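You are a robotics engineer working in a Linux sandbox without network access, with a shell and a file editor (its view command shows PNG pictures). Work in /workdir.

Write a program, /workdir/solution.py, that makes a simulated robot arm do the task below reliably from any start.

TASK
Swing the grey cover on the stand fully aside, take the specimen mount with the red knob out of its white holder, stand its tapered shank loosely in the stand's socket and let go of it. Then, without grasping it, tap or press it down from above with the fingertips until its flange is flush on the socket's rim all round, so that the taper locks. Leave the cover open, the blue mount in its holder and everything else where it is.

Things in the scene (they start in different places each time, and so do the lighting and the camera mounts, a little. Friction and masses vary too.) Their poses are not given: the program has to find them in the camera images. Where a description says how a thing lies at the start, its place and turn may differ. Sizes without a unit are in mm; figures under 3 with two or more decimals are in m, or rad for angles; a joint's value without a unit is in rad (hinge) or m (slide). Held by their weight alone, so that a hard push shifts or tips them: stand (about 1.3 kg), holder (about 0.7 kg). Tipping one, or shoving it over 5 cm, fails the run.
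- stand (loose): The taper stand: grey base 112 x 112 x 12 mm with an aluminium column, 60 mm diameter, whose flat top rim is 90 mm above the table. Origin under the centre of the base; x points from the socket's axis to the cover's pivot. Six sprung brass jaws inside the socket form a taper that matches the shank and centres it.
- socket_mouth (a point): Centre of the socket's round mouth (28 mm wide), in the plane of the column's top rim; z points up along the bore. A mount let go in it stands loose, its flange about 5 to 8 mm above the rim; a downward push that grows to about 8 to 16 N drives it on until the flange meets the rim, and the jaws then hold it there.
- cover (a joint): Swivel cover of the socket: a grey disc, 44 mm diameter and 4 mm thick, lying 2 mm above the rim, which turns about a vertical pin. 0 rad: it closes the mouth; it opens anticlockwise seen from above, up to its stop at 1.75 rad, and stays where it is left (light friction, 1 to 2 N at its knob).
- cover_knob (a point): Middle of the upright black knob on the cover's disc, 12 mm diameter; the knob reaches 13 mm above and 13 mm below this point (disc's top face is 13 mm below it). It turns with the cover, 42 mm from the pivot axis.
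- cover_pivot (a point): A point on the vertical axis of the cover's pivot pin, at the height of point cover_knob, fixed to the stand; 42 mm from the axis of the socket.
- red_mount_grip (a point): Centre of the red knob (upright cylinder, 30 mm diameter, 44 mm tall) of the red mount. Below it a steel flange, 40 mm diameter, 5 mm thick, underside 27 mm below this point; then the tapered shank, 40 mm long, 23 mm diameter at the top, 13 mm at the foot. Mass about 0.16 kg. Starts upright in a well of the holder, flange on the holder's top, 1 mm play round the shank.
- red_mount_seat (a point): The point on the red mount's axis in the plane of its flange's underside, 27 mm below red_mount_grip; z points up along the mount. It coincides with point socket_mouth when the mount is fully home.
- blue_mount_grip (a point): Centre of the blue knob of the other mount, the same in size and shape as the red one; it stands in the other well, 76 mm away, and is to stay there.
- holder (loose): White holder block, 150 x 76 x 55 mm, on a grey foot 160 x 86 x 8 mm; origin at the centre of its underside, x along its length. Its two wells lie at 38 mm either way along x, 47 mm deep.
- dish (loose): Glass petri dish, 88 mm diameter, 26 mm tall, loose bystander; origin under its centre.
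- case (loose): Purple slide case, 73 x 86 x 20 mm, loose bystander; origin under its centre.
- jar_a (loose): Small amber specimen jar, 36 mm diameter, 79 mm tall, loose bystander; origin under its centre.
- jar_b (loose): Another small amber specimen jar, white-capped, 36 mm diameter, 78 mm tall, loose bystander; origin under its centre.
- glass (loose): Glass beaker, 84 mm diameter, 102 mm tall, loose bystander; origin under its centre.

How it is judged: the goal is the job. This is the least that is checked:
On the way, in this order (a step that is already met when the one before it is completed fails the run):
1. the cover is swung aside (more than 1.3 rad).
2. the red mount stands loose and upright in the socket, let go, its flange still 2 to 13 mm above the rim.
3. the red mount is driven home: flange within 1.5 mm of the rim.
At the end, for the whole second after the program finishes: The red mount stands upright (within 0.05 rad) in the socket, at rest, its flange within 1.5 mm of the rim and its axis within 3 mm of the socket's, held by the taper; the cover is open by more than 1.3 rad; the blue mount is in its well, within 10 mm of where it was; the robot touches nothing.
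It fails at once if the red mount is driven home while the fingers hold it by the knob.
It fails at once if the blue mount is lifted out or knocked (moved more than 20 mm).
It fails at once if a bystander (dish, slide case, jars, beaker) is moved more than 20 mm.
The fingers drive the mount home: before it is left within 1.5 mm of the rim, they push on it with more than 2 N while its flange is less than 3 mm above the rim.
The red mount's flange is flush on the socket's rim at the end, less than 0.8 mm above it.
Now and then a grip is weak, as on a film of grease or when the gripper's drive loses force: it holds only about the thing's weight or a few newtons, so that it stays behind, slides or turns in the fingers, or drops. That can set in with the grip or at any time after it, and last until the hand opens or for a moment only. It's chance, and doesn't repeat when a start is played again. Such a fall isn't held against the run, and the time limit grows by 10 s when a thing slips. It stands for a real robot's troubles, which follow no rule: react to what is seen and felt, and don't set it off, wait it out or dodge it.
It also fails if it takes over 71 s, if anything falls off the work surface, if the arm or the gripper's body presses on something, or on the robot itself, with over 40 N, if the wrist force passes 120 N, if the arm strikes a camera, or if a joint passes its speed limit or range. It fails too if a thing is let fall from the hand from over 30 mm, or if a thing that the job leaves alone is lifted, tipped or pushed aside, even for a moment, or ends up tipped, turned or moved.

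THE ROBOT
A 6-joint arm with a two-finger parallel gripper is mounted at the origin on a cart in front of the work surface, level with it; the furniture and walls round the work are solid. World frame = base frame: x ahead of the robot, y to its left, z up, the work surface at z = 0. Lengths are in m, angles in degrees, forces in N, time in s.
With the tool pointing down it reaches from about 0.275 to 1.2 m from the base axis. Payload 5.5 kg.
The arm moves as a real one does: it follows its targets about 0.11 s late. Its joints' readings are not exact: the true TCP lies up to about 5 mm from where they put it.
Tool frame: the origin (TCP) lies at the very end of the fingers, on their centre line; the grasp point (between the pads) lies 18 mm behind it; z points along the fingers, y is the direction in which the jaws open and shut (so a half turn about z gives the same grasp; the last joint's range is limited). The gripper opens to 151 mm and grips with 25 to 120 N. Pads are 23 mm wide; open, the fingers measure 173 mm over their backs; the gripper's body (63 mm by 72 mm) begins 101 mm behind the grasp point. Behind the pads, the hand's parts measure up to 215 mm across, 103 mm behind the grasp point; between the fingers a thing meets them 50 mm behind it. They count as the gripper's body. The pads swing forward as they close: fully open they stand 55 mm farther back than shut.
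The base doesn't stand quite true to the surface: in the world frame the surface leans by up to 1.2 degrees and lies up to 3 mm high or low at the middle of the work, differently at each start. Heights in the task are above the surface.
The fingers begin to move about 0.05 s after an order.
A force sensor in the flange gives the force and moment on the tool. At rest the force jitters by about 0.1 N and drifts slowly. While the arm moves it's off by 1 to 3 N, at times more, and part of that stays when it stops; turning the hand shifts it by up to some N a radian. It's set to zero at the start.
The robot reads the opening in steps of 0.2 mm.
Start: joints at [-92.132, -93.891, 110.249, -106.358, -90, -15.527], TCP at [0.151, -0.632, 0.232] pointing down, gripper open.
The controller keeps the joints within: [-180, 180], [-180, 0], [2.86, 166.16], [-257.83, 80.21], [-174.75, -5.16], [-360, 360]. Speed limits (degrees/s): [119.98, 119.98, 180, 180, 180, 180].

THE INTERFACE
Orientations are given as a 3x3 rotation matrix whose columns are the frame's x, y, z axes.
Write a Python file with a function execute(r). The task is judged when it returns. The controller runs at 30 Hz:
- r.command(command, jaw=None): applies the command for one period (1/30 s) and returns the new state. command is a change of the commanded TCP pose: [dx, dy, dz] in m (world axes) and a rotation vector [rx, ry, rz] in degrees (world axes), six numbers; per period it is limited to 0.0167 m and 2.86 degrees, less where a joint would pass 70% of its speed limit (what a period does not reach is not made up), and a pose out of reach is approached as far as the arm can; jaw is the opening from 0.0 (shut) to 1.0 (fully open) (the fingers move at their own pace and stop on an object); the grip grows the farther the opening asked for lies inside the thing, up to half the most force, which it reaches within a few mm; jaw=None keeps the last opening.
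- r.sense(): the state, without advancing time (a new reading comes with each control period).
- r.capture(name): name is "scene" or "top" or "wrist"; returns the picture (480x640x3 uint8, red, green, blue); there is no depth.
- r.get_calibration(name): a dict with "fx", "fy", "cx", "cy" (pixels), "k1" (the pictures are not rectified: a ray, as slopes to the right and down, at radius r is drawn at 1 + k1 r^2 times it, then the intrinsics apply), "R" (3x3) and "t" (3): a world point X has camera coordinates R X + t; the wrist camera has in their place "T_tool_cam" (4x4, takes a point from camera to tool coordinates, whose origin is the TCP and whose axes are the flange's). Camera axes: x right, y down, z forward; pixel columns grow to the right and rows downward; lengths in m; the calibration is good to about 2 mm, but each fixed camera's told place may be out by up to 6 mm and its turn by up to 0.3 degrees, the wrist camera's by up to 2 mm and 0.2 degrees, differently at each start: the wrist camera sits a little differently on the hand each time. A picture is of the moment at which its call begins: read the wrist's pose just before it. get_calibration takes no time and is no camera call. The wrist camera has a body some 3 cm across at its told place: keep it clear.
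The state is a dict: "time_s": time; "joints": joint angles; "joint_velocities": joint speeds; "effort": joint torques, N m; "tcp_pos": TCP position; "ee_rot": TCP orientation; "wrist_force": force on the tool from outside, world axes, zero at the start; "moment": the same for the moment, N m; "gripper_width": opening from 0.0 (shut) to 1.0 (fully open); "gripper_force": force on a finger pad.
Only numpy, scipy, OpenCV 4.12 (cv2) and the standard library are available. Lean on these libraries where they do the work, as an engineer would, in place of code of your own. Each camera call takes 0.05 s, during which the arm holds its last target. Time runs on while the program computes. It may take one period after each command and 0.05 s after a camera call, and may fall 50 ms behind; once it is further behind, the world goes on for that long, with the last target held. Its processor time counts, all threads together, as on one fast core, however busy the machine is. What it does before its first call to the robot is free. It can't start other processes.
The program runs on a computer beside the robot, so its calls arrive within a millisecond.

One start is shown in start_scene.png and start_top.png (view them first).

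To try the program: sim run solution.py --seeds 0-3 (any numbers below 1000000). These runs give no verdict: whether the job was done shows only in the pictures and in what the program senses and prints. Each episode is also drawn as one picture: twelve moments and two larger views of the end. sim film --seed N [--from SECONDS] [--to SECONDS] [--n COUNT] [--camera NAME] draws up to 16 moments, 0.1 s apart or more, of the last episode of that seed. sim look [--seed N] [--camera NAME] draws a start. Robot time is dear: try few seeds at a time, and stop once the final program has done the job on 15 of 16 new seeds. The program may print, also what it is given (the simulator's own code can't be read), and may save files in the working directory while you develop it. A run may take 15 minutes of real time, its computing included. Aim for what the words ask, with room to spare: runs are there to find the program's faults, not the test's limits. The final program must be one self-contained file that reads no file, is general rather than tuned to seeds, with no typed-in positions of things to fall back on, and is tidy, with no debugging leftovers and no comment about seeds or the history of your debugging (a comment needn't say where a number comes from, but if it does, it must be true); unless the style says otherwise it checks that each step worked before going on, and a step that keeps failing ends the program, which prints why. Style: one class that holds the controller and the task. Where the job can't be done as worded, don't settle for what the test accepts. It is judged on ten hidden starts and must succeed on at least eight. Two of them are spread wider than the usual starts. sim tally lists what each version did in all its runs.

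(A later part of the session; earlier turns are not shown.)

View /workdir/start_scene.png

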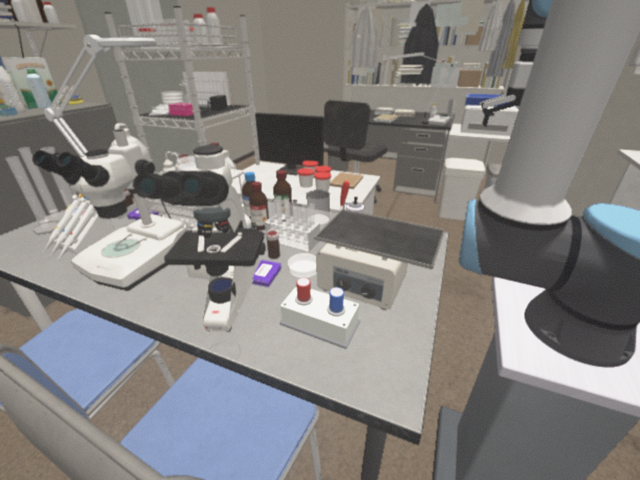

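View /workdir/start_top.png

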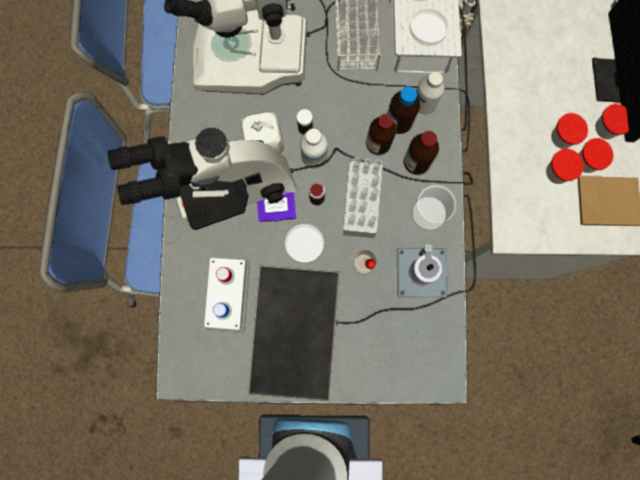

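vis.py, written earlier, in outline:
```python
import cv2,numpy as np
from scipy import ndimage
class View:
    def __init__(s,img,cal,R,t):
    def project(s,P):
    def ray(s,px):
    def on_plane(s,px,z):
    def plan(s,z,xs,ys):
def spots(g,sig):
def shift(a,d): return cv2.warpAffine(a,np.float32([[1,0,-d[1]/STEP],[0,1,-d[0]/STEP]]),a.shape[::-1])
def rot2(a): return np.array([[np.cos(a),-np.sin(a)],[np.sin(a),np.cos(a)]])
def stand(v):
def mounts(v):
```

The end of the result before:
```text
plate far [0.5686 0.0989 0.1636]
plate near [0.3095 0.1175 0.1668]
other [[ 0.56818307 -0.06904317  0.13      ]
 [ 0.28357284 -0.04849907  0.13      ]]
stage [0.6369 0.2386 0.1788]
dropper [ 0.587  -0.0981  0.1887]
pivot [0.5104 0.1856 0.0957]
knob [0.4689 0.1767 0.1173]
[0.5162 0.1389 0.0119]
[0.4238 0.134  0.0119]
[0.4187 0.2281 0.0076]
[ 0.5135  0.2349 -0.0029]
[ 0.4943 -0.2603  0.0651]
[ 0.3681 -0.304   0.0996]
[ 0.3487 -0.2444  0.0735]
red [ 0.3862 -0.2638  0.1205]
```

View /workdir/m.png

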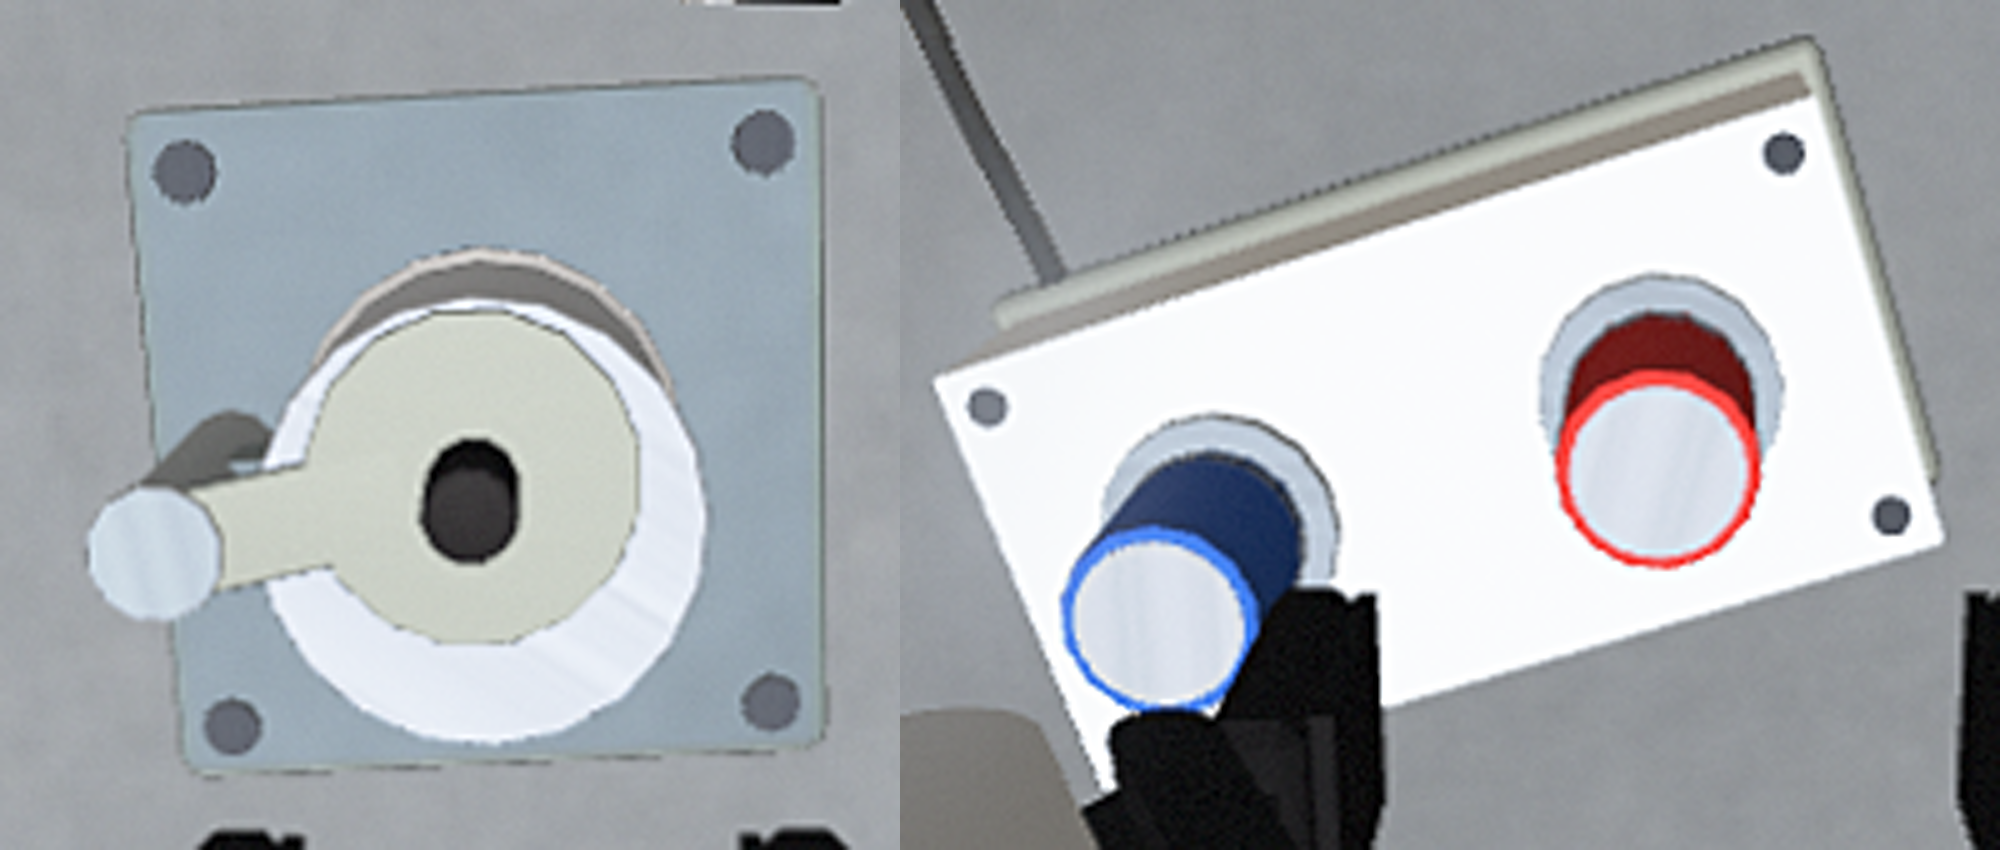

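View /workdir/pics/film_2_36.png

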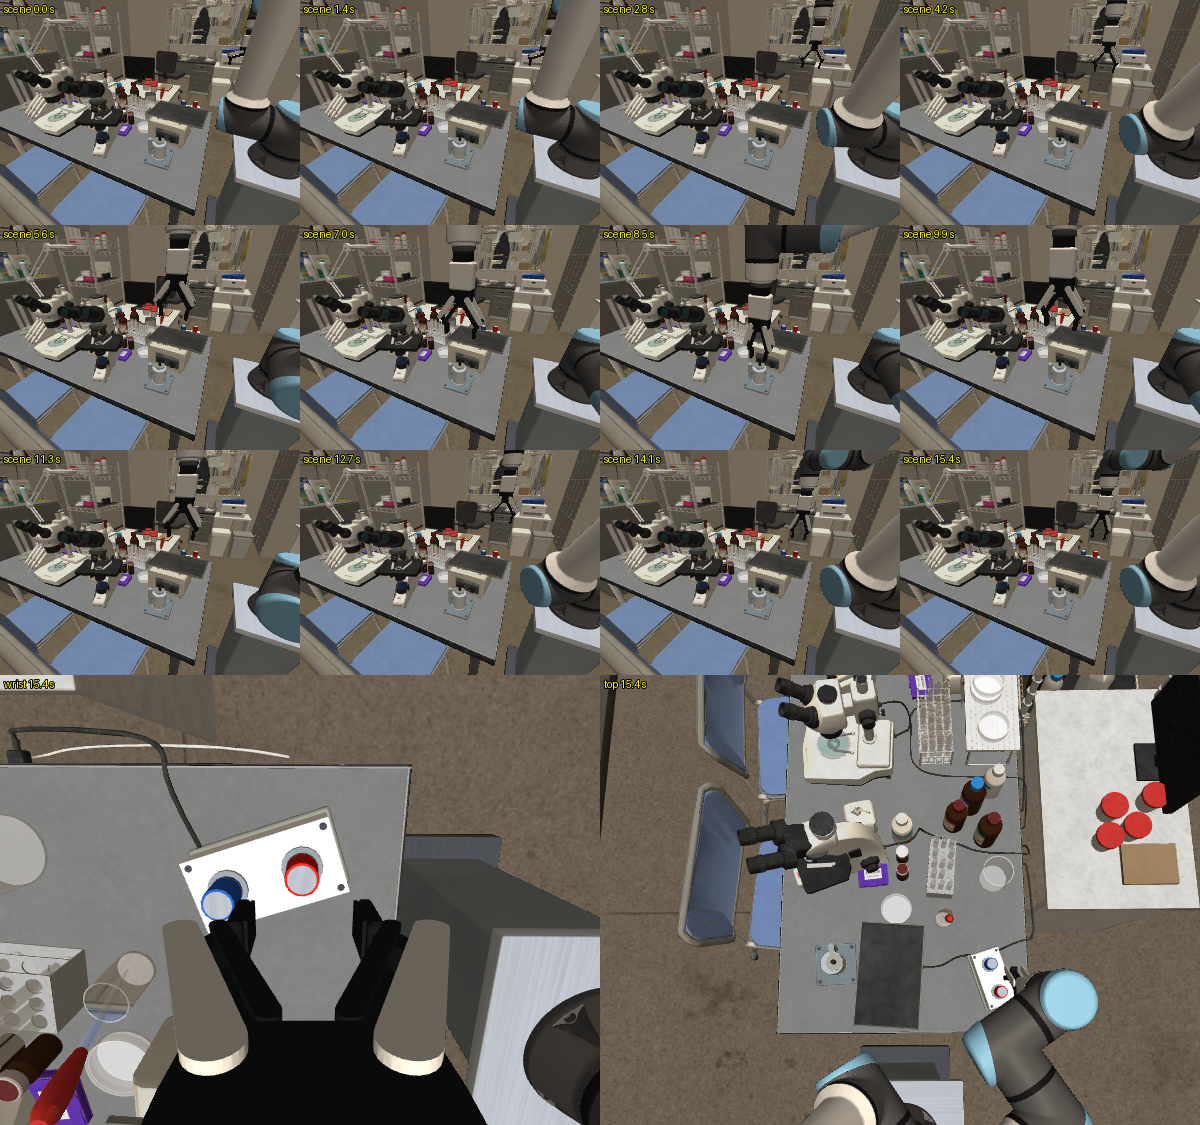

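```bash
cd /workdir; cat > t1.py <<'E'
import pickle,numpy as np,cv2,time
from vis import *
from scipy.optimize import least_squares
np.set_printoptions(precision=2,suppress=True,linewidth=150)
o=pickle.load(open('d/e1_True.pk','rb'));V=[View(*a[:4]) for a in o]
def circ(c,r,n):
    a=np.arange(n)*2*np.pi/n;return np.c_[c[0]+r*np.cos(a),c[1]+r*np.sin(a),np.full(n,c[2])]
def model(p):
    x,y,z,yaw,th,tx,ty,s,sz,sr,pr,pz,kz=p
    k=[42-42*np.cos(th/100),-42*np.sin(th/100)]
    L=[circ([a*s,b*s,sz],sr,16) for a in(-1,1) for b in(-1,1)]+[circ([0,0,0],30,64),circ(k+[6],22,48),circ([42,0,pz],pr,24),circ(k+[kz],6,16)]
    T=np.vstack([np.roll(l,1,0)-np.roll(l,-1,0) for l in L]);P=np.vstack(L)
    from scipy.spatial.transform import Rotation as Ro
    R=(Ro.from_rotvec([tx/100,ty/100,0])*Ro.from_rotvec([0,0,yaw/100])).as_matrix()
    return (P@R.T+[x,y,z])/1e3,T@R.T/1e3
p=np.array([468,184,90,4,18,0,0,47,-77,5,8.5,8,32.])
p0=p.copy();vs=V[2:5]
for rg in (6,4,3,2,2):
    P,T=model(p);obs=[]
    for v in vs:
        px=v.project(P);t=v.project(P+T*.01)-px;n=t[:,::-1]*[1,-1];n/=np.linalg.norm(n,axis=1)[:,None]
        s=np.arange(-rg-1,rg+1.01,.25);q=(px[:,None]+s[None,:,None]*n[:,None]).astype(np.float32)
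        pr=cv2.remap(v.img.astype(np.float32),q,None,cv2.INTER_LINEAR)
        g=np.linalg.norm(ndimage.gaussian_filter1d(pr,2.5,axis=1,order=1),axis=2)*np.exp(-.5*(s/rg)**2*0.3)
        i=g.argmax(1);obs.append((v,n,px+n*s[i][:,None]))
    f=lambda p:np.concatenate([((v.project(model(p)[0])-q)*n).sum(1) for v,n,q in obs]+[(p-p0)[5:7]/3])
    r=least_squares(f,p,loss='cauchy',f_scale=.5);p=r.x;print(p,np.mean(abs(r.fun)<.6))
ims=[]
for v in vs:
    px=v.project(model(p)[0]);c=px.mean(0).astype(int)-[85,85]
    im=cv2.resize(v.img[c[1]:c[1]+170,c[0]:c[0]+170,::-1],None,fx=4,fy=4,interpolation=cv2.INTER_CUBIC)
    for q in (px-c+.5)*4-.5: cv2.circle(im,tuple(np.round(q).astype(int)),1,(0,0,255),-1)
    ims.append(im)
cv2.imwrite('m.png',np.hstack(ims))
print(V[7].img[178:245:2,321])
E
python3 t1.py
```

View /workdir/m.png

```text
[468.4  183.41  87.72   4.89  16.78  -0.53   0.92  46.83 -79.13   4.93   8.5   11.61  28.95] 0.66
[468.36 183.4   87.73   4.87  16.88  -0.49   0.89  46.83 -79.21   5.09   8.52  11.83  30.07] 0.7338461538461538
[468.37 183.4   87.7    4.88  16.89  -0.56   0.9   46.78 -78.69   5.09   8.54  11.75  29.53] 0.76
[468.37 183.38  87.81   4.9   16.96  -0.5    0.91  46.79 -78.99   5.09   8.54  11.74  31.53] 0.7769230769230769
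[468.36 183.37  87.88   4.89  16.93  -0.55   0.89  46.76 -78.69   5.09   8.54  11.77  30.92] 0.78
[[182 194 207]
 [185 198 212]
 [113 122 131]
 [108  27  26]
 [107  25  23]
 [109  28  28]
 [110  30  29]
 [107  27  25]
 [237  65  62]
 [253  66  58]
 [215 233 245]
 [222 229 239]
 [223 229 238]
 [221 227 237]
 [221 228 237]
 [222 228 238]
 [222 228 237]
 [221 228 236]
 [220 226 236]
 [219 225 235]
 [219 225 235]
 [219 224 235]
 [216 222 233]
 [213 221 231]
 [214 221 231]
 [214 222 232]
 [211 234 245]
 [246  70  69]
 [250 255 255]
 [250 252 253]
 [250 252 253]
 [250 252 253]
 [251 252 253]
 [255 255 255]]
```

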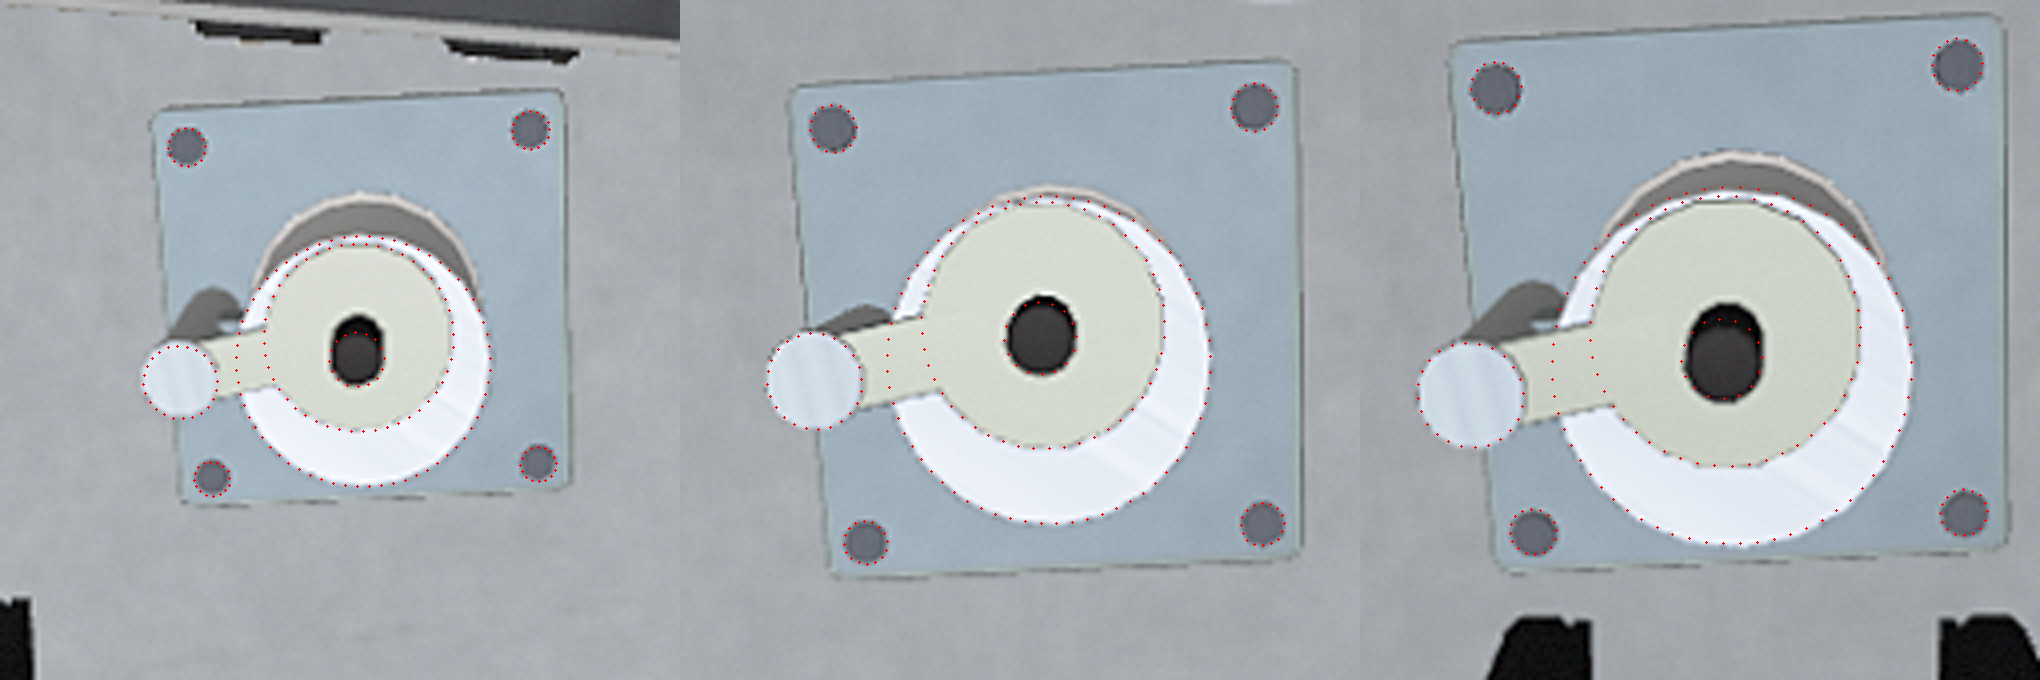

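```bash
cd /workdir; cat > solution.py <<'E'
"""Open the stand's cover, stand the red mount in the socket and press it home.

The top camera finds the things roughly, the wrist camera measures them, and the
force sensor guards every approach. Lengths are in m, angles in rad, forces in N.
"""
from types import SimpleNamespace

import cv2
import numpy as np
from scipy import ndimage
from scipy.optimize import least_squares
from scipy.spatial.transform import Rotation

RATE = 30
UP = np.array([0.0, 0.0, 1.0])

# The stand; heights count from its rim.
RIM_HEIGHT, RIM_RADIUS, MOUTH_RADIUS = 0.090, 0.030, 0.014
SCREW_OFFSET, SCREW_RADIUS, SCREW_Z = 0.0465, 0.005, -0.0775
PIVOT_RADIUS, PIVOT_Z = 0.0085, 0.011
COVER_ARM, COVER_RADIUS, COVER_Z = 0.042, 0.022, 0.006
PEG_RADIUS, PEG_Z = 0.006, 0.019            # the cover's black knob
COVER_GOAL, COVER_OPEN = 1.62, 1.45

# The mount; heights count from the centre of its knob.
KNOB_RADIUS, KNOB_HALF, CAP_RADIUS = 0.015, 0.022, 0.013
FLANGE_RADIUS, SEAT_Z, FOOT_Z = 0.020, -0.027, -0.067
HOLDER_HEIGHT, WELL_SPACING = 0.055, 0.076

# The hand.
JAW_SPAN, JAW_AROUND_KNOB = 0.151, 0.046
TIP_HALF = (0.0115, 0.0105)                 # shut fingertips along the tool's x and y
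GRIP_DEPTH = 0.014                          # TCP beyond the knob's centre
HAND_YAW = -np.pi / 2                       # jaws along the bench, camera to the right
TRAVEL_Z = 0.28                             # a carried mount clears the bench's fittings
PRESS_FORCE = 26.0

# Grid on which pictures are redrawn as plan views.
CELL = 0.002
BENCH = (np.arange(0.22, 0.80, CELL), np.arange(-0.44, 0.44, CELL))


# ---------------------------------------------------------------- geometry

def unit(v):
    return v / np.linalg.norm(v, axis=-1, keepdims=True)


def heading(angle):
    return np.array([np.cos(angle), np.sin(angle), 0.0])


def angle_between(a, b):
    return np.arctan2(np.linalg.norm(np.cross(a, b)), np.dot(a, b))


def turn_onto(a, b):
    """The shortest rotation that takes direction a to direction b."""
    return Rotation.align_vectors([b], [a])[0].as_matrix()


def hand_down(yaw=HAND_YAW):
    """Tool orientation with the fingers down and the camera towards yaw."""
    return np.column_stack([heading(yaw), heading(yaw - np.pi / 2), -UP])


def across(axis):
    """Two unit vectors square to axis and to each other."""
    u = unit(np.cross(axis, [0.13, 0.97, 0.21] if abs(axis[1]) < 0.8 else [1.0, 0.0, 0.0]))
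    return np.array([u, np.cross(axis, u)])


def fan(n):
    a = np.arange(n) * 2 * np.pi / n
    return np.column_stack([np.cos(a), np.sin(a)])


def ease(u):
    return u * u * (3 - 2 * u)


# ---------------------------------------------------------------- cameras

def make_view(image, cal, rot, eye):
    """A picture with its camera; rot turns world directions into camera directions."""
    return SimpleNamespace(image=image, rot=rot, eye=eye, k1=cal["k1"],
                           focal=np.array([cal["fx"], cal["fy"]]),
                           centre=np.array([cal["cx"], cal["cy"]]))


def project(view, points):
    c = (points - view.eye) @ view.rot.T
    xy = c[..., :2] / c[..., 2:]
    r2 = np.minimum((xy ** 2).sum(-1, keepdims=True), 1.5)
    return xy * (1 + view.k1 * r2) * view.focal + view.centre


def sight_line(view, pixel):
    drawn = xy = (pixel - view.centre) / view.focal
    for _ in range(8):
        xy = drawn / (1 + view.k1 * xy @ xy)
    return unit(np.append(xy, 1.0) @ view.rot)


def sample(image, pixels):
    return cv2.remap(image, pixels.astype(np.float32), None, cv2.INTER_LINEAR,
                     borderMode=cv2.BORDER_REPLICATE).astype(np.float32)


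def plan_view(view, z, grid):
    """The picture redrawn on the level plane at height z: rows along x, columns along y."""
    x, y = np.meshgrid(*grid, indexing="ij")
    return sample(view.image, project(view, np.stack([x, y, np.full_like(x, z)], -1)))


def shifted(plan, offset):
    """For each cell, the plan's value at the given offset from it."""
    warp = np.float32([[1, 0, -offset[1] / CELL], [0, 1, -offset[0] / CELL]])
    return cv2.warpAffine(plan, warp, plan.shape[::-1])


def excess(image, channel):
    """By how much one colour channel exceeds the two others."""
    image = image.astype(np.float32)
    return image[..., channel] - np.maximum(image[..., channel - 1], image[..., channel - 2])


# ---------------------------------------------------------------- rough search

def dark_spots(plan, sigma):
    """Strength of round dark spots: the smaller curvature of the brightness."""
    g = cv2.GaussianBlur(np.log(plan.mean(2) + 20), (0, 0), sigma)
    xx, yy, xy = (cv2.Sobel(g, -1, *order) for order in ((2, 0), (0, 2), (1, 1)))
    return np.maximum((xx + yy) / 2 - np.hypot((xx - yy) / 2, xy), 0) * sigma ** 2


def search_stand(view, grid):
    """Mouth and yaw (up to quarter turns) from the four screws round the black knob."""
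    screws = dark_spots(plan_view(view, RIM_HEIGHT + SCREW_Z, grid), 1.5)
    screws = np.sqrt(ndimage.maximum_filter(screws / (screws + 0.25), 2))
    peg = dark_spots(plan_view(view, RIM_HEIGHT + PEG_Z, grid), 2.5)
    peg = np.sqrt(ndimage.maximum_filter(np.minimum(peg, 0.6), 15))
    yaws = np.radians(np.arange(-45, 45, 3))
    corners = np.radians([45, 135, 225, 315])
    score = peg * np.array([sum(shifted(screws, np.sqrt(2) * SCREW_OFFSET * heading(yaw + c))
                                for c in corners) for yaw in yaws])
    k, i, j = np.unravel_index(score.argmax(), score.shape)
    return np.array([grid[0][i], grid[1][j], RIM_HEIGHT]), yaws[k]


def search_mounts(view):
    """Centre of the red knob: a red ring one well away from a blue one. None if there is none."""
    z = HOLDER_HEIGHT - SEAT_Z
    plan = plan_view(view, z + KNOB_HALF, BENCH)
    r = np.hypot(*(np.indices((31, 31)) - 15)) * CELL
    ring, core, outside = (r > 0.011) & (r < 0.018), r < 0.008, (r > 0.024) & (r < 0.030)
    kernel = ring / ring.sum() - core / core.sum() - outside / outside.sum()
    red, blue = (np.maximum(cv2.filter2D(np.clip((excess(plan, c) - 12) / 35, 0, 1), -1, kernel), 0)
                 for c in (0, 2))
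    score = red * cv2.dilate(blue, np.uint8(
        abs(np.hypot(*(np.indices((81, 81)) - 40)) * CELL - WELL_SPACING) < CELL))
    i, j = np.unravel_index(score.argmax(), score.shape)
    return np.array([BENCH[0][i], BENCH[1][j], z]) if score[i, j] > 0.05 else None


def clearance_map(view):
    """Distance to the tall fittings, which are the bench's large black areas."""
    grey = plan_view(view, 0.17, BENCH).max(2)
    tall = ndimage.binary_opening(grey < 0.62 * np.median(grey[20:-60, 80:-80]), iterations=4)
    return (ndimage.distance_transform_edt(~tall) - ndimage.distance_transform_edt(tall)) * CELL


# ---------------------------------------------------------------- the stand's pose

def stand_frame(q):
    """Origin (the mouth) and axes for q = x, y, z, two leans, yaw, cover angle."""
    return q[:3], (Rotation.from_rotvec([q[3], q[4], 0]) * Rotation.from_rotvec(q[5] * UP)).as_matrix()


def peg_place(angle):
    """Middle of the cover's knob in the stand's frame."""
    return COVER_ARM * (heading(0) - heading(angle)) + PEG_Z * UP


def stand_edges(q, with_mouth):
    """Points on the stand's round edges, their tangents and the names of their edges."""
    peg = peg_place(q[6])[:2]
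    circles = [("screw", SCREW_OFFSET * np.array([a, b]), SCREW_Z, SCREW_RADIUS, 16)
               for a in (-1, 1) for b in (-1, 1)]
    circles += [("rim", (0, 0), 0, RIM_RADIUS, 48), ("cover", peg, COVER_Z, COVER_RADIUS, 40),
                ("pivot", (COVER_ARM, 0), PIVOT_Z, PIVOT_RADIUS, 24)]
    if with_mouth:
        circles.append(("mouth", (0, 0), 0, MOUTH_RADIUS, 32))
    points = np.vstack([np.column_stack([c + r * fan(n), np.full(n, z)]) for _, c, z, r, n in circles])
    tangents = np.vstack([fan(n) @ [[0, 1, 0], [-1, 0, 0]] for *_, n in circles])
    names = np.concatenate([[name] * n for name, *_, n in circles])
    origin, axes = stand_frame(q)
    return origin + points @ axes.T, tangents @ axes.T, names


def nearest_edges(view, points, tangents, reach):
    """For each model point: the picture's best edge within reach pixels, its normal and strength."""
    pixels = project(view, points)
    normals = unit(project(view, points + 1e-4 * tangents) - pixels) @ [[0, 1], [-1, 0]]
    steps = np.arange(-reach - 1, reach + 1.01, 0.25)
    profile = sample(view.image.astype(np.float32), pixels[:, None] + steps[:, None] * normals[:, None])
    slope = 4 * np.linalg.norm(ndimage.gaussian_filter1d(profile, 2.5, axis=1, order=1), axis=2)
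    best = (slope * np.exp(-0.5 * (steps / reach) ** 2)).argmax(1)
    return pixels + steps[best, None] * normals, normals, slope.max(1)


def fit_stand(views, q, with_mouth=False, reaches=(6, 4, 2.5, 1.5)):
    """Refine q on the edges in the views. Also gives the share of each edge that was found."""
    for reach in reaches:
        points, tangents, names = stand_edges(q, with_mouth)
        edges = [nearest_edges(v, points, tangents, reach) for v in views]

        def misfit(p):
            model = stand_edges(p, with_mouth)[0]
            gaps = [((project(v, model) - at) * normal).sum(1) for v, (at, normal, _) in zip(views, edges)]
            return np.concatenate(gaps + [p[3:5] / 0.02])

        fit = least_squares(misfit, q, loss="cauchy", f_scale=reach / 4, max_nfev=8,
                            x_scale=[0.001] * 3 + [0.02] * 4)
        q = fit.x
    found = (abs(fit.fun[:-2]).reshape(len(views), -1) < 0.9) & (np.array([e[2] for e in edges]) > 4)
    return q, {str(name): found[:, names == name].mean() for name in set(names)}


def search_cover(view, q, quarter_turns):
    """The q, among all cover angles and the given turns of the base, with the blackest knob."""
    grey = cv2.GaussianBlur(view.image.max(2).astype(np.float32), (0, 0), 3)
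    angles = np.linspace(-0.05, 1.8, 75)
    guesses = []
    for k in quarter_turns:
        guess = q + np.eye(7)[5] * k * np.pi / 2
        origin, axes = stand_frame(guess)
        pegs = origin + np.array([peg_place(a) for a in angles]) @ axes.T
        guess[6] = angles[sample(grey, project(view, pegs)[None]).argmin()]
        guesses.append(guess)
    return guesses


# ---------------------------------------------------------------- the mount's pose

OUTLINE = fan(36)


def red_blobs(image, min_area):
    """Masks and centres of the clearly red patches of a picture."""
    red = excess(image, 0)
    labels, count = ndimage.label(ndimage.binary_closing((red > 30) & (red > 0.42 * image[..., 0])),
                                  np.ones((3, 3)))
    areas = np.bincount(labels.ravel())
    masks = [labels == k for k in range(1, count + 1) if areas[k] >= min_area]
    return [(m, cv2.convexHull(cv2.findNonZero(np.uint8(m)))[:, 0].mean(0)) for m in masks]


def knob_outline(view, near, within):
    """How far the red knob, and the steel cap inside it, reach in each OUTLINE direction.

    Takes the red patch nearest to the point near; None if there is none within that distance.
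    """
    scale = view.focal[0] / np.linalg.norm(near - view.eye)
    blobs = red_blobs(view.image, 0.3 * (KNOB_RADIUS * scale) ** 2)
    gaps = [np.linalg.norm(centre - project(view, near)) / scale for _, centre in blobs]
    if not blobs or min(gaps) > within:
        return None
    mask = np.uint8(ndimage.binary_dilation(blobs[np.argmin(gaps)][0], iterations=2))
    x, y, w, h = cv2.boundingRect(mask)
    zoom = 4
    red = cv2.resize((excess(view.image, 0) * mask)[y:y + h, x:x + w], None, fx=zoom, fy=zoom) > 40
    if not red.any():
        return None
    hull = cv2.convexHull(cv2.findNonZero(np.uint8(red)))
    inside = cv2.fillConvexPoly(np.zeros(red.shape, np.uint8), hull, 1) > 0
    labels, count = ndimage.label(ndimage.binary_opening(inside & ~red, iterations=2 * zoom))

    def reach(points):
        return (((points[:, 0] + 0.5) / zoom - 0.5 + [x, y]) @ OUTLINE.T).max(0)

    cap = None
    if count:
        hole = labels == 1 + np.bincount(labels.ravel())[1:].argmax()
        if hole.sum() > 0.2 * inside.sum():
            hole = ndimage.binary_dilation(hole, iterations=2 * zoom, mask=~red & inside)
            cap = reach(cv2.convexHull(cv2.findNonZero(np.uint8(hole))))
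    return reach(hull), cap


def fit_knob(views, outlines, centre, axis, axis_slack):
    """Centre and axis of the knob that has these outlines, and the misfit in pixels."""
    sideways = across(axis)

    def pose(p):
        return centre + p[:3], unit(axis + p[3:5] @ sideways)

    def misfit(p):
        c, a = pose(p)
        ring = fan(48) @ across(a)
        body = np.vstack([c + KNOB_RADIUS * ring + end * KNOB_HALF * a for end in (-1, 1)])
        cap = c + CAP_RADIUS * ring + KNOB_HALF * a
        gaps = []
        for view, (body_seen, cap_seen) in zip(views, outlines):
            gaps.append((project(view, body) @ OUTLINE.T).max(0) + p[5] - body_seen)
            if cap_seen is not None:
                gaps.append((project(view, cap) @ OUTLINE.T).max(0) - p[5] - cap_seen)
        return np.concatenate(gaps + [p[3:5] / axis_slack, [(p[5] - 0.3) / 0.2]])

    fit = least_squares(misfit, np.zeros(6), loss="soft_l1", f_scale=0.5, max_nfev=30,
                        x_scale=[0.001] * 3 + [0.03] * 2 + [1])
    c, a = pose(fit.x)
    return SimpleNamespace(centre=c, axis=a, misfit=np.abs(fit.fun).mean())


# ---------------------------------------------------------------- controller and task

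class MountSeater:
    """Drives the arm through the job. A step that keeps failing raises RuntimeError."""

    def __init__(self, robot):
        self.robot = robot
        self.state = robot.sense()
        self.pos = np.array(self.state["tcp_pos"])      # commanded pose
        self.rot = np.array(self.state["ee_rot"])
        self.jaw = None
        self.force_zero = np.zeros(3)
        self.camera_shift = np.zeros(3)
        self.top = self.clearance = self.stand = self.mount = None

    # ---- motion

    def step(self, pos=None, rot=None):
        """Command one period towards the pose; without one, hold still."""
        pos = self.pos if pos is None else pos
        rot = self.rot if rot is None else rot
        turn = Rotation.from_matrix(rot @ self.rot.T).as_rotvec(degrees=True)
        self.state = self.robot.command(np.concatenate([pos - self.pos, turn]), self.jaw)
        self.pos, self.rot = pos, rot

    def hold(self, seconds):
        for _ in range(round(seconds * RATE)):
            self.step()

    def set_opening(self, width):
        self.jaw = width / JAW_SPAN

    def opening(self):
        return self.state["gripper_width"] * JAW_SPAN

    def force(self):
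        return self.state["wrist_force"] - self.force_zero

    def zero_force(self):
        readings = []
        for _ in range(4):
            self.step()
            readings.append(self.state["wrist_force"])
        self.force_zero = np.mean(readings, axis=0)

    def move(self, pos, rot=None, speed=0.33, max_force=25.0, stop=None):
        """Move in a straight line. False if a collision or stop() cut the move short."""
        start_pos, start_rot = self.pos, self.rot
        turn = Rotation.from_matrix((start_rot if rot is None else rot) @ start_rot.T).as_rotvec()
        length, angle = np.linalg.norm(pos - start_pos), np.linalg.norm(turn)
        seconds = max(1.5 * length / speed, 2.0 * np.sqrt(length), 1.4 * angle, 0.9 * np.sqrt(angle), 0.1)
        for u in ease(np.linspace(0, 1, int(seconds * RATE) + 2)[1:]):
            self.step(start_pos + u * (pos - start_pos), Rotation.from_rotvec(u * turn).as_matrix() @ start_rot)
            if np.linalg.norm(self.force()) > max_force:
                self.yield_to_contact()
                return False
            if stop is not None and stop():
                return False
        return True

    def yield_to_contact(self):
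        """Take the target back to where the arm, which lags behind it, met the obstacle."""
        met = np.array(self.state["tcp_pos"])
        for _ in range(4):
            self.step(self.pos + np.clip(met - self.pos, -0.008, 0.008))

    def go(self, pos, rot=None, speed=0.33):
        """A move through what should be free space."""
        if not self.move(pos, rot, speed):
            raise RuntimeError("the hand ran into something")

    def settle(self):
        """Wait for the arm to stop, then take its pose as the commanded one."""
        for _ in range(15):
            self.step()
            if np.linalg.norm(self.state["tcp_pos"] - self.pos) < 0.00015:
                return
        self.pos, self.rot = np.array(self.state["tcp_pos"]), np.array(self.state["ee_rot"])

    def travel(self, pos, rot):
        """Go to pos over the top of everything on the bench."""
        if np.linalg.norm((pos - self.pos)[:2]) > 0.1:
            if self.pos[2] < TRAVEL_Z - 0.05:
                self.go(np.append(self.pos[:2], TRAVEL_Z))
            self.go(np.append(pos[:2], max(pos[2], TRAVEL_Z)), rot)
        self.go(pos, rot)

    def room_at(self, points):
        cells = [(points[:, k] - BENCH[k][0]) / CELL for k in (0, 1)]
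        return ndimage.map_coordinates(self.clearance, cells, order=1, mode="nearest").min()

    def roomy_hand(self, point):
        """The downward hand, turned as little as keeps its links clear of the tall fittings."""
        links = np.array([[x, y, 0] for x in (-0.022, 0.022) for y in (-0.06, 0, 0.06)])
        yaws = HAND_YAW + np.radians(np.arange(-90, 21, 10))
        return hand_down(max(yaws, key=lambda yaw: min(self.room_at(point + links @ hand_down(yaw).T), 0.02)
                             - 0.002 * abs(yaw - HAND_YAW)))

    # ---- pictures

    def top_view(self):
        cal = self.robot.get_calibration("top")
        rot = np.array(cal["R"])
        return make_view(self.robot.capture("top"), cal, rot, -rot.T @ cal["t"])

    def wrist_view(self, in_tool_frame=False):
        cal = self.robot.get_calibration("wrist")
        mount = np.array(cal["T_tool_cam"])
        rot, eye = mount[:3, :3], mount[:3, 3] + self.camera_shift
        if not in_tool_frame:
            state = self.robot.sense()
            rot, eye = state["ee_rot"] @ rot, state["tcp_pos"] + state["ee_rot"] @ eye
        return make_view(self.robot.capture("wrist"), cal, rot.T, eye)

    def look_at(self, point, height, back, rot=None):
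        """Wrist picture with the TCP height above the point and back from it, away from the camera."""
        rot = hand_down() if rot is None else rot
        self.travel(point + height * UP - back * rot[:, 0], rot)
        self.settle()
        return self.wrist_view()

    def centre_camera(self):
        """Correct the wrist camera's sideways place by where it sees the shut fingertips."""
        view = self.wrist_view(in_tool_frame=True)
        ys = np.arange(-0.02, 0.02, 0.0001)
        line = np.column_stack([np.full_like(ys, TIP_HALF[0]), ys, np.full_like(ys, -0.010)])
        grey = sample(view.image, project(view, line)[None])[0].max(1)
        dark = ys[grey < (np.median(grey[150:250]) + min(grey[0], grey[-1])) / 2]
        if len(dark) and 0.018 < np.ptp(dark) < 0.03 and abs(dark[0] + dark[-1]) < 0.008:
            self.camera_shift[1] -= (dark[0] + dark[-1]) / 2

    # ---- the stand and its cover

    def find_things(self):
        self.set_opening(0.0)
        self.top = self.top_view()
        self.clearance = clearance_map(self.top)
        knob = search_mounts(self.top)
        if knob is None:
            raise RuntimeError("the red and blue mounts are not in the top camera's picture")
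        self.mount = SimpleNamespace(centre=knob, axis=UP)
        mouth, _ = search_stand(self.top, BENCH)
        self.go(np.append(self.pos[:2], TRAVEL_Z))
        for height, back in ((0.11, 0.05), (0.15, 0.04), (0.09, 0.04)):
            view = self.look_at(mouth, height, back)
            if not self.camera_shift.any():
                self.centre_camera()
                view = self.wrist_view()
            mouth, yaw = search_stand(view, [np.arange(c - 0.11, c + 0.11, CELL) for c in mouth[:2]])
            guesses = search_cover(view, np.append(mouth, [0, 0, yaw, 0]), range(4))
            self.stand, seen = max((fit_stand([view], q) for q in guesses),
                                   key=lambda fit: sum(fit[1].values()))
            if min(seen.values()) > 0.4:
                return
        raise RuntimeError("the stand was not recognised")

    def survey_stand(self):
        """Measure the stand and its cover anew, from two places."""
        mouth = self.stand[:3]
        for lift in (0.0, 0.03):
            views = [self.look_at(mouth, 0.06 + lift, 0.025), self.look_at(mouth, 0.10 + lift, 0.07)]
            q = search_cover(views[1], self.stand, [0])[0]
            q, seen = fit_stand(views, q, with_mouth=q[6] > 1.0)
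            if min(seen.values()) > 0.35:
                self.stand = q
                return
        raise RuntimeError("the stand was not recognised after pushing its cover")

    def push_cover(self):
        """Push the cover's knob along its arc with one flat side of the shut fingertips after another."""
        origin, axes = stand_frame(self.stand)
        yaw, angle = self.stand[5:]
        skew = (yaw + np.pi / 4) % (np.pi / 2) - np.pi / 4
        hand_yaw = HAND_YAW + skew - np.clip(skew, -0.35, 0.35)
        # The hand leans back from the way the cover goes, so that its links stay over the stand.
        rot = turn_onto(UP, UP - 0.25 * heading(yaw - 1.0)) @ hand_down(hand_yaw)
        way = yaw - np.pi / 2 - hand_yaw            # the shut cover's way, from the tool's x axis
        gap, last_push = 0.006, None
        while angle < COVER_GOAL:
            side = round((way + angle - 0.1) / (np.pi / 2))
            push = heading(hand_yaw + side * np.pi / 2)
            behind = -(PEG_RADIUS + TIP_HALF[side % 2]) * push
            end = min(COVER_GOAL, side * np.pi / 2 + 0.95 - way)
            start = origin + axes @ peg_place(angle) + behind - gap * push
            if last_push is None:
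                self.go(start + 0.025 * UP, rot)
                self.zero_force()
            else:
                self.move(self.pos - gap * last_push, max_force=8)
                self.move(start - 0.022 * last_push, max_force=8)
            if not self.move(start, speed=0.08, max_force=8):
                break
            self.move(start + gap * push, speed=0.03, max_force=8)
            for a in np.linspace(angle, end, int((end - angle) / 0.028) + 2)[1:]:
                self.step(origin + axes @ peg_place(a) + behind)
                if np.linalg.norm(self.force()) > 7:
                    self.yield_to_contact()
                    end = COVER_GOAL
                    break
            self.hold(0.15)
            angle, last_push = end, push
        self.go(self.pos - 0.003 * push)
        self.go(self.pos + 0.03 * UP)

    def open_cover(self):
        for _ in range(3):
            self.push_cover()
            self.survey_stand()
            if self.stand[6] > COVER_OPEN:
                return
        raise RuntimeError("the cover does not open")

    # ---- the mount

    def measure_upright(self, centre, rot):
        """The red knob, expected upright near centre, from two places; None if it is not there."""
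        views, outlines = [], []
        for height, back in ((0.11, 0.05), (0.05, 0.0)):
            views.append(self.look_at(centre, height, back, rot))
            outlines.append(knob_outline(views[-1], centre, 0.035))
            if outlines[-1] is None:
                return None
            knob = fit_knob(views, outlines, centre, UP, 0.02)
            centre = np.append(knob.centre[:2], centre[2])
        return knob if knob.misfit < 1.0 and angle_between(knob.axis, UP) < 0.2 else None

    def measure_in_hand(self, expected):
        """The knob's pose in the tool frame; None if the fingers do not hold it."""
        if not 0.02 < self.opening() < 0.036:
            return None
        view = self.wrist_view(in_tool_frame=True)
        outline = knob_outline(view, expected.centre, 0.04)
        return outline and fit_knob([view], [outline], expected.centre, expected.axis, 0.5)

    def release(self):
        for width in np.linspace(self.opening() - 0.002, self.opening() + 0.004, 8):
            self.set_opening(width)
            self.step()
        self.set_opening(JAW_AROUND_KNOB)
        self.hold(0.25)

    def pick(self):
        """Grasp the upright knob and lift it; its pose in the hand, or None if it did not follow."""
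        rot = self.roomy_hand(self.mount.centre)
        self.set_opening(JAW_AROUND_KNOB)
        knob = self.measure_upright(self.mount.centre, rot)
        if knob is None:
            return None
        self.mount = knob
        grasp = knob.centre - GRIP_DEPTH * UP
        self.zero_force()
        self.go(knob.centre + (KNOB_HALF + 0.012) * UP)
        if not self.move(grasp, speed=0.08, max_force=8):
            self.go(self.pos + 0.05 * UP)
            return None
        self.settle()
        for width in np.linspace(JAW_AROUND_KNOB, 0.02, 14):
            self.set_opening(width)
            self.step()
        self.set_opening(0.0)
        self.hold(0.2)
        gripped = self.measure_in_hand(SimpleNamespace(centre=-GRIP_DEPTH * UP, axis=-UP))
        if gripped is not None:
            self.go(grasp + 0.025 * UP, speed=0.08)
            self.settle()
            held = self.measure_in_hand(gripped)
            if held is not None and np.linalg.norm(held.centre - gripped.centre) < 0.004:
                return held
            print("the mount did not follow the hand; gripping again")
            self.move(grasp, speed=0.05, max_force=5)
        self.release()
        self.go(grasp + 0.06 * UP)
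        return None

    def hand_over_socket(self, held, gap, rot):
        """Hand pose, near rot, that has the held mount upright with its flange gap above the rim."""
        origin, axes = stand_frame(self.stand)
        rot = turn_onto(rot @ held.axis, axes[:, 2]) @ rot
        return origin + (gap - SEAT_Z) * axes[:, 2] - rot @ held.centre, rot

    def carry_and_insert(self, held):
        """Stand the held mount loosely in the socket. False if it got away."""
        def dropped():
            return self.opening() < 0.02

        base = self.roomy_hand(self.stand[:3])
        pos, rot = self.hand_over_socket(held, 0.075, base)
        for goal in ((np.append(self.pos[:2], TRAVEL_Z), self.rot), (np.append(pos[:2], TRAVEL_Z), rot), (pos, rot)):
            if not self.move(*goal, stop=dropped):
                if dropped():
                    return False
                raise RuntimeError("the carried mount ran into something")
        for gap in (0.05, 0.016):
            self.settle()
            self.zero_force()
            held = self.measure_in_hand(held)
            if held is None:
                return False
            self.move(*self.hand_over_socket(held, gap, base), speed=0.06, max_force=4)
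        self.settle()
        held = self.measure_in_hand(held)
        if held is not None:
            self.move(*self.hand_over_socket(held, 0.0075, base), speed=0.012, max_force=3)
        self.hold(0.15)
        self.release()
        self.go(self.pos - 0.055 * self.rot[:, 2], speed=0.12)
        return True

    def flange_gap(self):
        """Height of the flange over the rim, by camera; None unless the mount is in the socket."""
        origin, axes = stand_frame(self.stand)
        knob = self.measure_upright(origin + 0.03 * UP, self.roomy_hand(origin))
        if knob is None:
            return None
        self.mount = knob
        seat = (knob.centre + SEAT_Z * knob.axis - origin) @ axes
        return seat[2] if np.hypot(*seat[:2]) < 0.006 and seat[2] < 0.02 else None

    def press(self):
        """Press on the knob with the shut fingertips until the force has built up."""
        axis = stand_frame(self.stand)[1][:, 2]
        top = self.mount.centre + KNOB_HALF * self.mount.axis
        self.set_opening(0.0)
        self.go(top + 0.02 * axis)
        while self.opening() > 0.002:
            self.step()
        self.go(top + 0.005 * axis, speed=0.06)
        self.settle()
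        self.zero_force()
        firm = 0
        for _ in range(6 * RATE):
            push = self.force() @ axis
            firm += push > PRESS_FORCE - 3
            if firm > 8:
                break
            speed = np.clip(0.0005 * (PRESS_FORCE - push), -0.004, 0.008)
            self.step(self.pos - speed / RATE * axis)
        self.move(self.pos + 0.02 * axis, speed=0.06, max_force=60)
        return firm > 8

    def run(self):
        self.find_things()
        self.open_cover()
        for _ in range(4):
            held = self.pick()
            if held is not None and self.carry_and_insert(held):
                break
        else:
            raise RuntimeError("no")
        print("gap", self.flange_gap())
        print("press", self.press())
        print("gap", self.flange_gap())


def execute(r):
    cv2.setNumThreads(1)
    try:
        MountSeater(r).run()
    except RuntimeError as reason:
        print("Giving up:", reason)
E
cat > devtail.py <<'E'

import pickle,time as _t
LOG=[];VIEWS=[]
np.set_printoptions(precision=4,suppress=True,linewidth=160)
def _fmt(x):
    if isinstance(x,SimpleNamespace) and hasattr(x,'axis'): return f"c={(x.centre*1e3).round(1)} a={x.axis.round(3)} m={getattr(x,'misfit',0):.2f}"
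    return str(x)
class Dev(MountSeater):
    phase=''
    def step(s,pos=None,rot=None):
        super().step(pos,rot);t=s.state
        LOG.append((t['time_s'],*t['tcp_pos'],*s.pos,*s.force(),t['gripper_width']*151,t['gripper_force'],*t['joints'],s.phase))
    def wrist_view(s,in_tool_frame=False):
        v=super().wrist_view(in_tool_frame);VIEWS.append((s.phase,s.state['time_s'],in_tool_frame,v));return v
    def top_view(s):
        v=super().top_view();VIEWS.append(('top',s.state['time_s'],False,v));return v
def _wrap(n):
    f=getattr(MountSeater,n)
    def g(s,*a,**k):
        old=s.phase;s.phase=n;i=len(LOG);r=f(s,*a,**k);s.phase=old
        F=max([np.linalg.norm(l[7:10]) for l in LOG[i:]]+[0])
        ex=''
        if n in('find_things','survey_stand'): ex=f"{(s.stand[:3]*1e3).round(1)} {s.stand[3:].round(3)} {SEEN[-1]} shift {s.camera_shift[1]*1e3:.1f}"
        print(f"{s.robot.sense()['time_s']:5.1f} {n} F{F:.1f} {_fmt(r) if r is not None else ''} {ex}");return r
    setattr(Dev,n,g)
for n in 'find_things survey_stand push_cover measure_upright measure_in_hand pick carry_and_insert carry insert flange_gap press find_dropped pick_lying measure_lying put_back'.split():
    if hasattr(MountSeater,n): _wrap(n)
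SEEN=[];_fs=fit_stand
def fit_stand(*a,**k):
    q,s=_fs(*a,**k);s2={k:round(float(v),2) for k,v in sorted(s.items())}
    if SEEN and len(a[0])==1 and sum(SEEN[-1].values())>sum(s2.values()): return q,s
    SEEN.append(s2);return q,s
#HOOK
def execute(r):
    cv2.setNumThreads(1)
    d=Dev(r)
    try: d.run()
    except RuntimeError as e: print('Giving up:',e)
    finally:
        tag=f"{d.stand[0]*1e3:.0f}_{d.stand[1]*1e3:.0f}" if d.stand is not None else 'none'
        print('tag',tag);pickle.dump((LOG,VIEWS,d.stand),open(f'd/run_{tag}.pk','wb'))
E
cat solution.py devtail.py > dev.py; sim run dev.py --seeds 36
```

```text
seed 36: ran (37.38 s, 0.79 s of it while the program computed)
  peaks (forces smoothed over 0.04 s; joint_speed as a share of its limit): {'wrist_N': 30.46, 'joint_speed': 0.45}
  printed:
      6.3 find_things F3.0  [468.9 183.3  88.7] [-0.007  0.01   0.049  0.166] {'cover': 0.82, 'pivot': 1.0, 'rim': 0.92, 'screw': 1.0} shift -0.4
     11.7 push_cover F3.0  
     13.3 survey_stand F3.3  [470.4 184.3  89. ] [-0.009  0.009  0.102  1.551] {'cover': 0.75, 'mouth': 0.97, 'pivot': 1.0, 'rim': 0.99, 'screw': 0.81} shift -0.4
     17.8 measure_upright F3.5 c=[ 386.7 -259.5   85.8] a=[ 0.014 -0.059  0.998] m=0.73 
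     20.0 measure_in_hand F0.0 c=[-2.7  0.2 -8.1] a=[-0.007 -0.001 -1.   ] m=0.27 
     20.7 measure_in_hand F0.0 c=[-2.7  0.2 -8.4] a=[-0.005  0.001 -1.   ] m=0.25 
     20.7 pick F16.8 c=[-2.7  0.2 -8.4] a=[-0.005  0.001 -1.   ] m=0.25 
     24.9 measure_in_hand F0.0 c=[-2.3  0.1 -9. ] a=[-0.008  0.    -1.   ] m=0.26 
     25.9 measure_in_hand F0.0 c=[-2.3  0.1 -9. ] a=[-0.008  0.    -1.   ] m=0.26 
     27.0 measure_in_hand F0.0 c=[-2.7  0.2 -8.6] a=[ 0.01  -0.004 -1.   ] m=0.32 
     29.4 carry_and_insert F4.6 True 
     31.3 measure_upright F3.6 c=[470.6 185.1 122.9] a=[ 0.008 -0.021  1.   ] m=0.60 
     31.3 flange_gap F3.6 0.006910022863338368 
    gap 0.006910022863338368
     34.3 press F30.6 True 
    press True
     36.0 measure_upright F2.8  
     36.0 flange_gap F2.8  
    gap None
    tag 470_184
seed 36 drawn, picture: /workdir/pics/film_3_36.png
1 run
```

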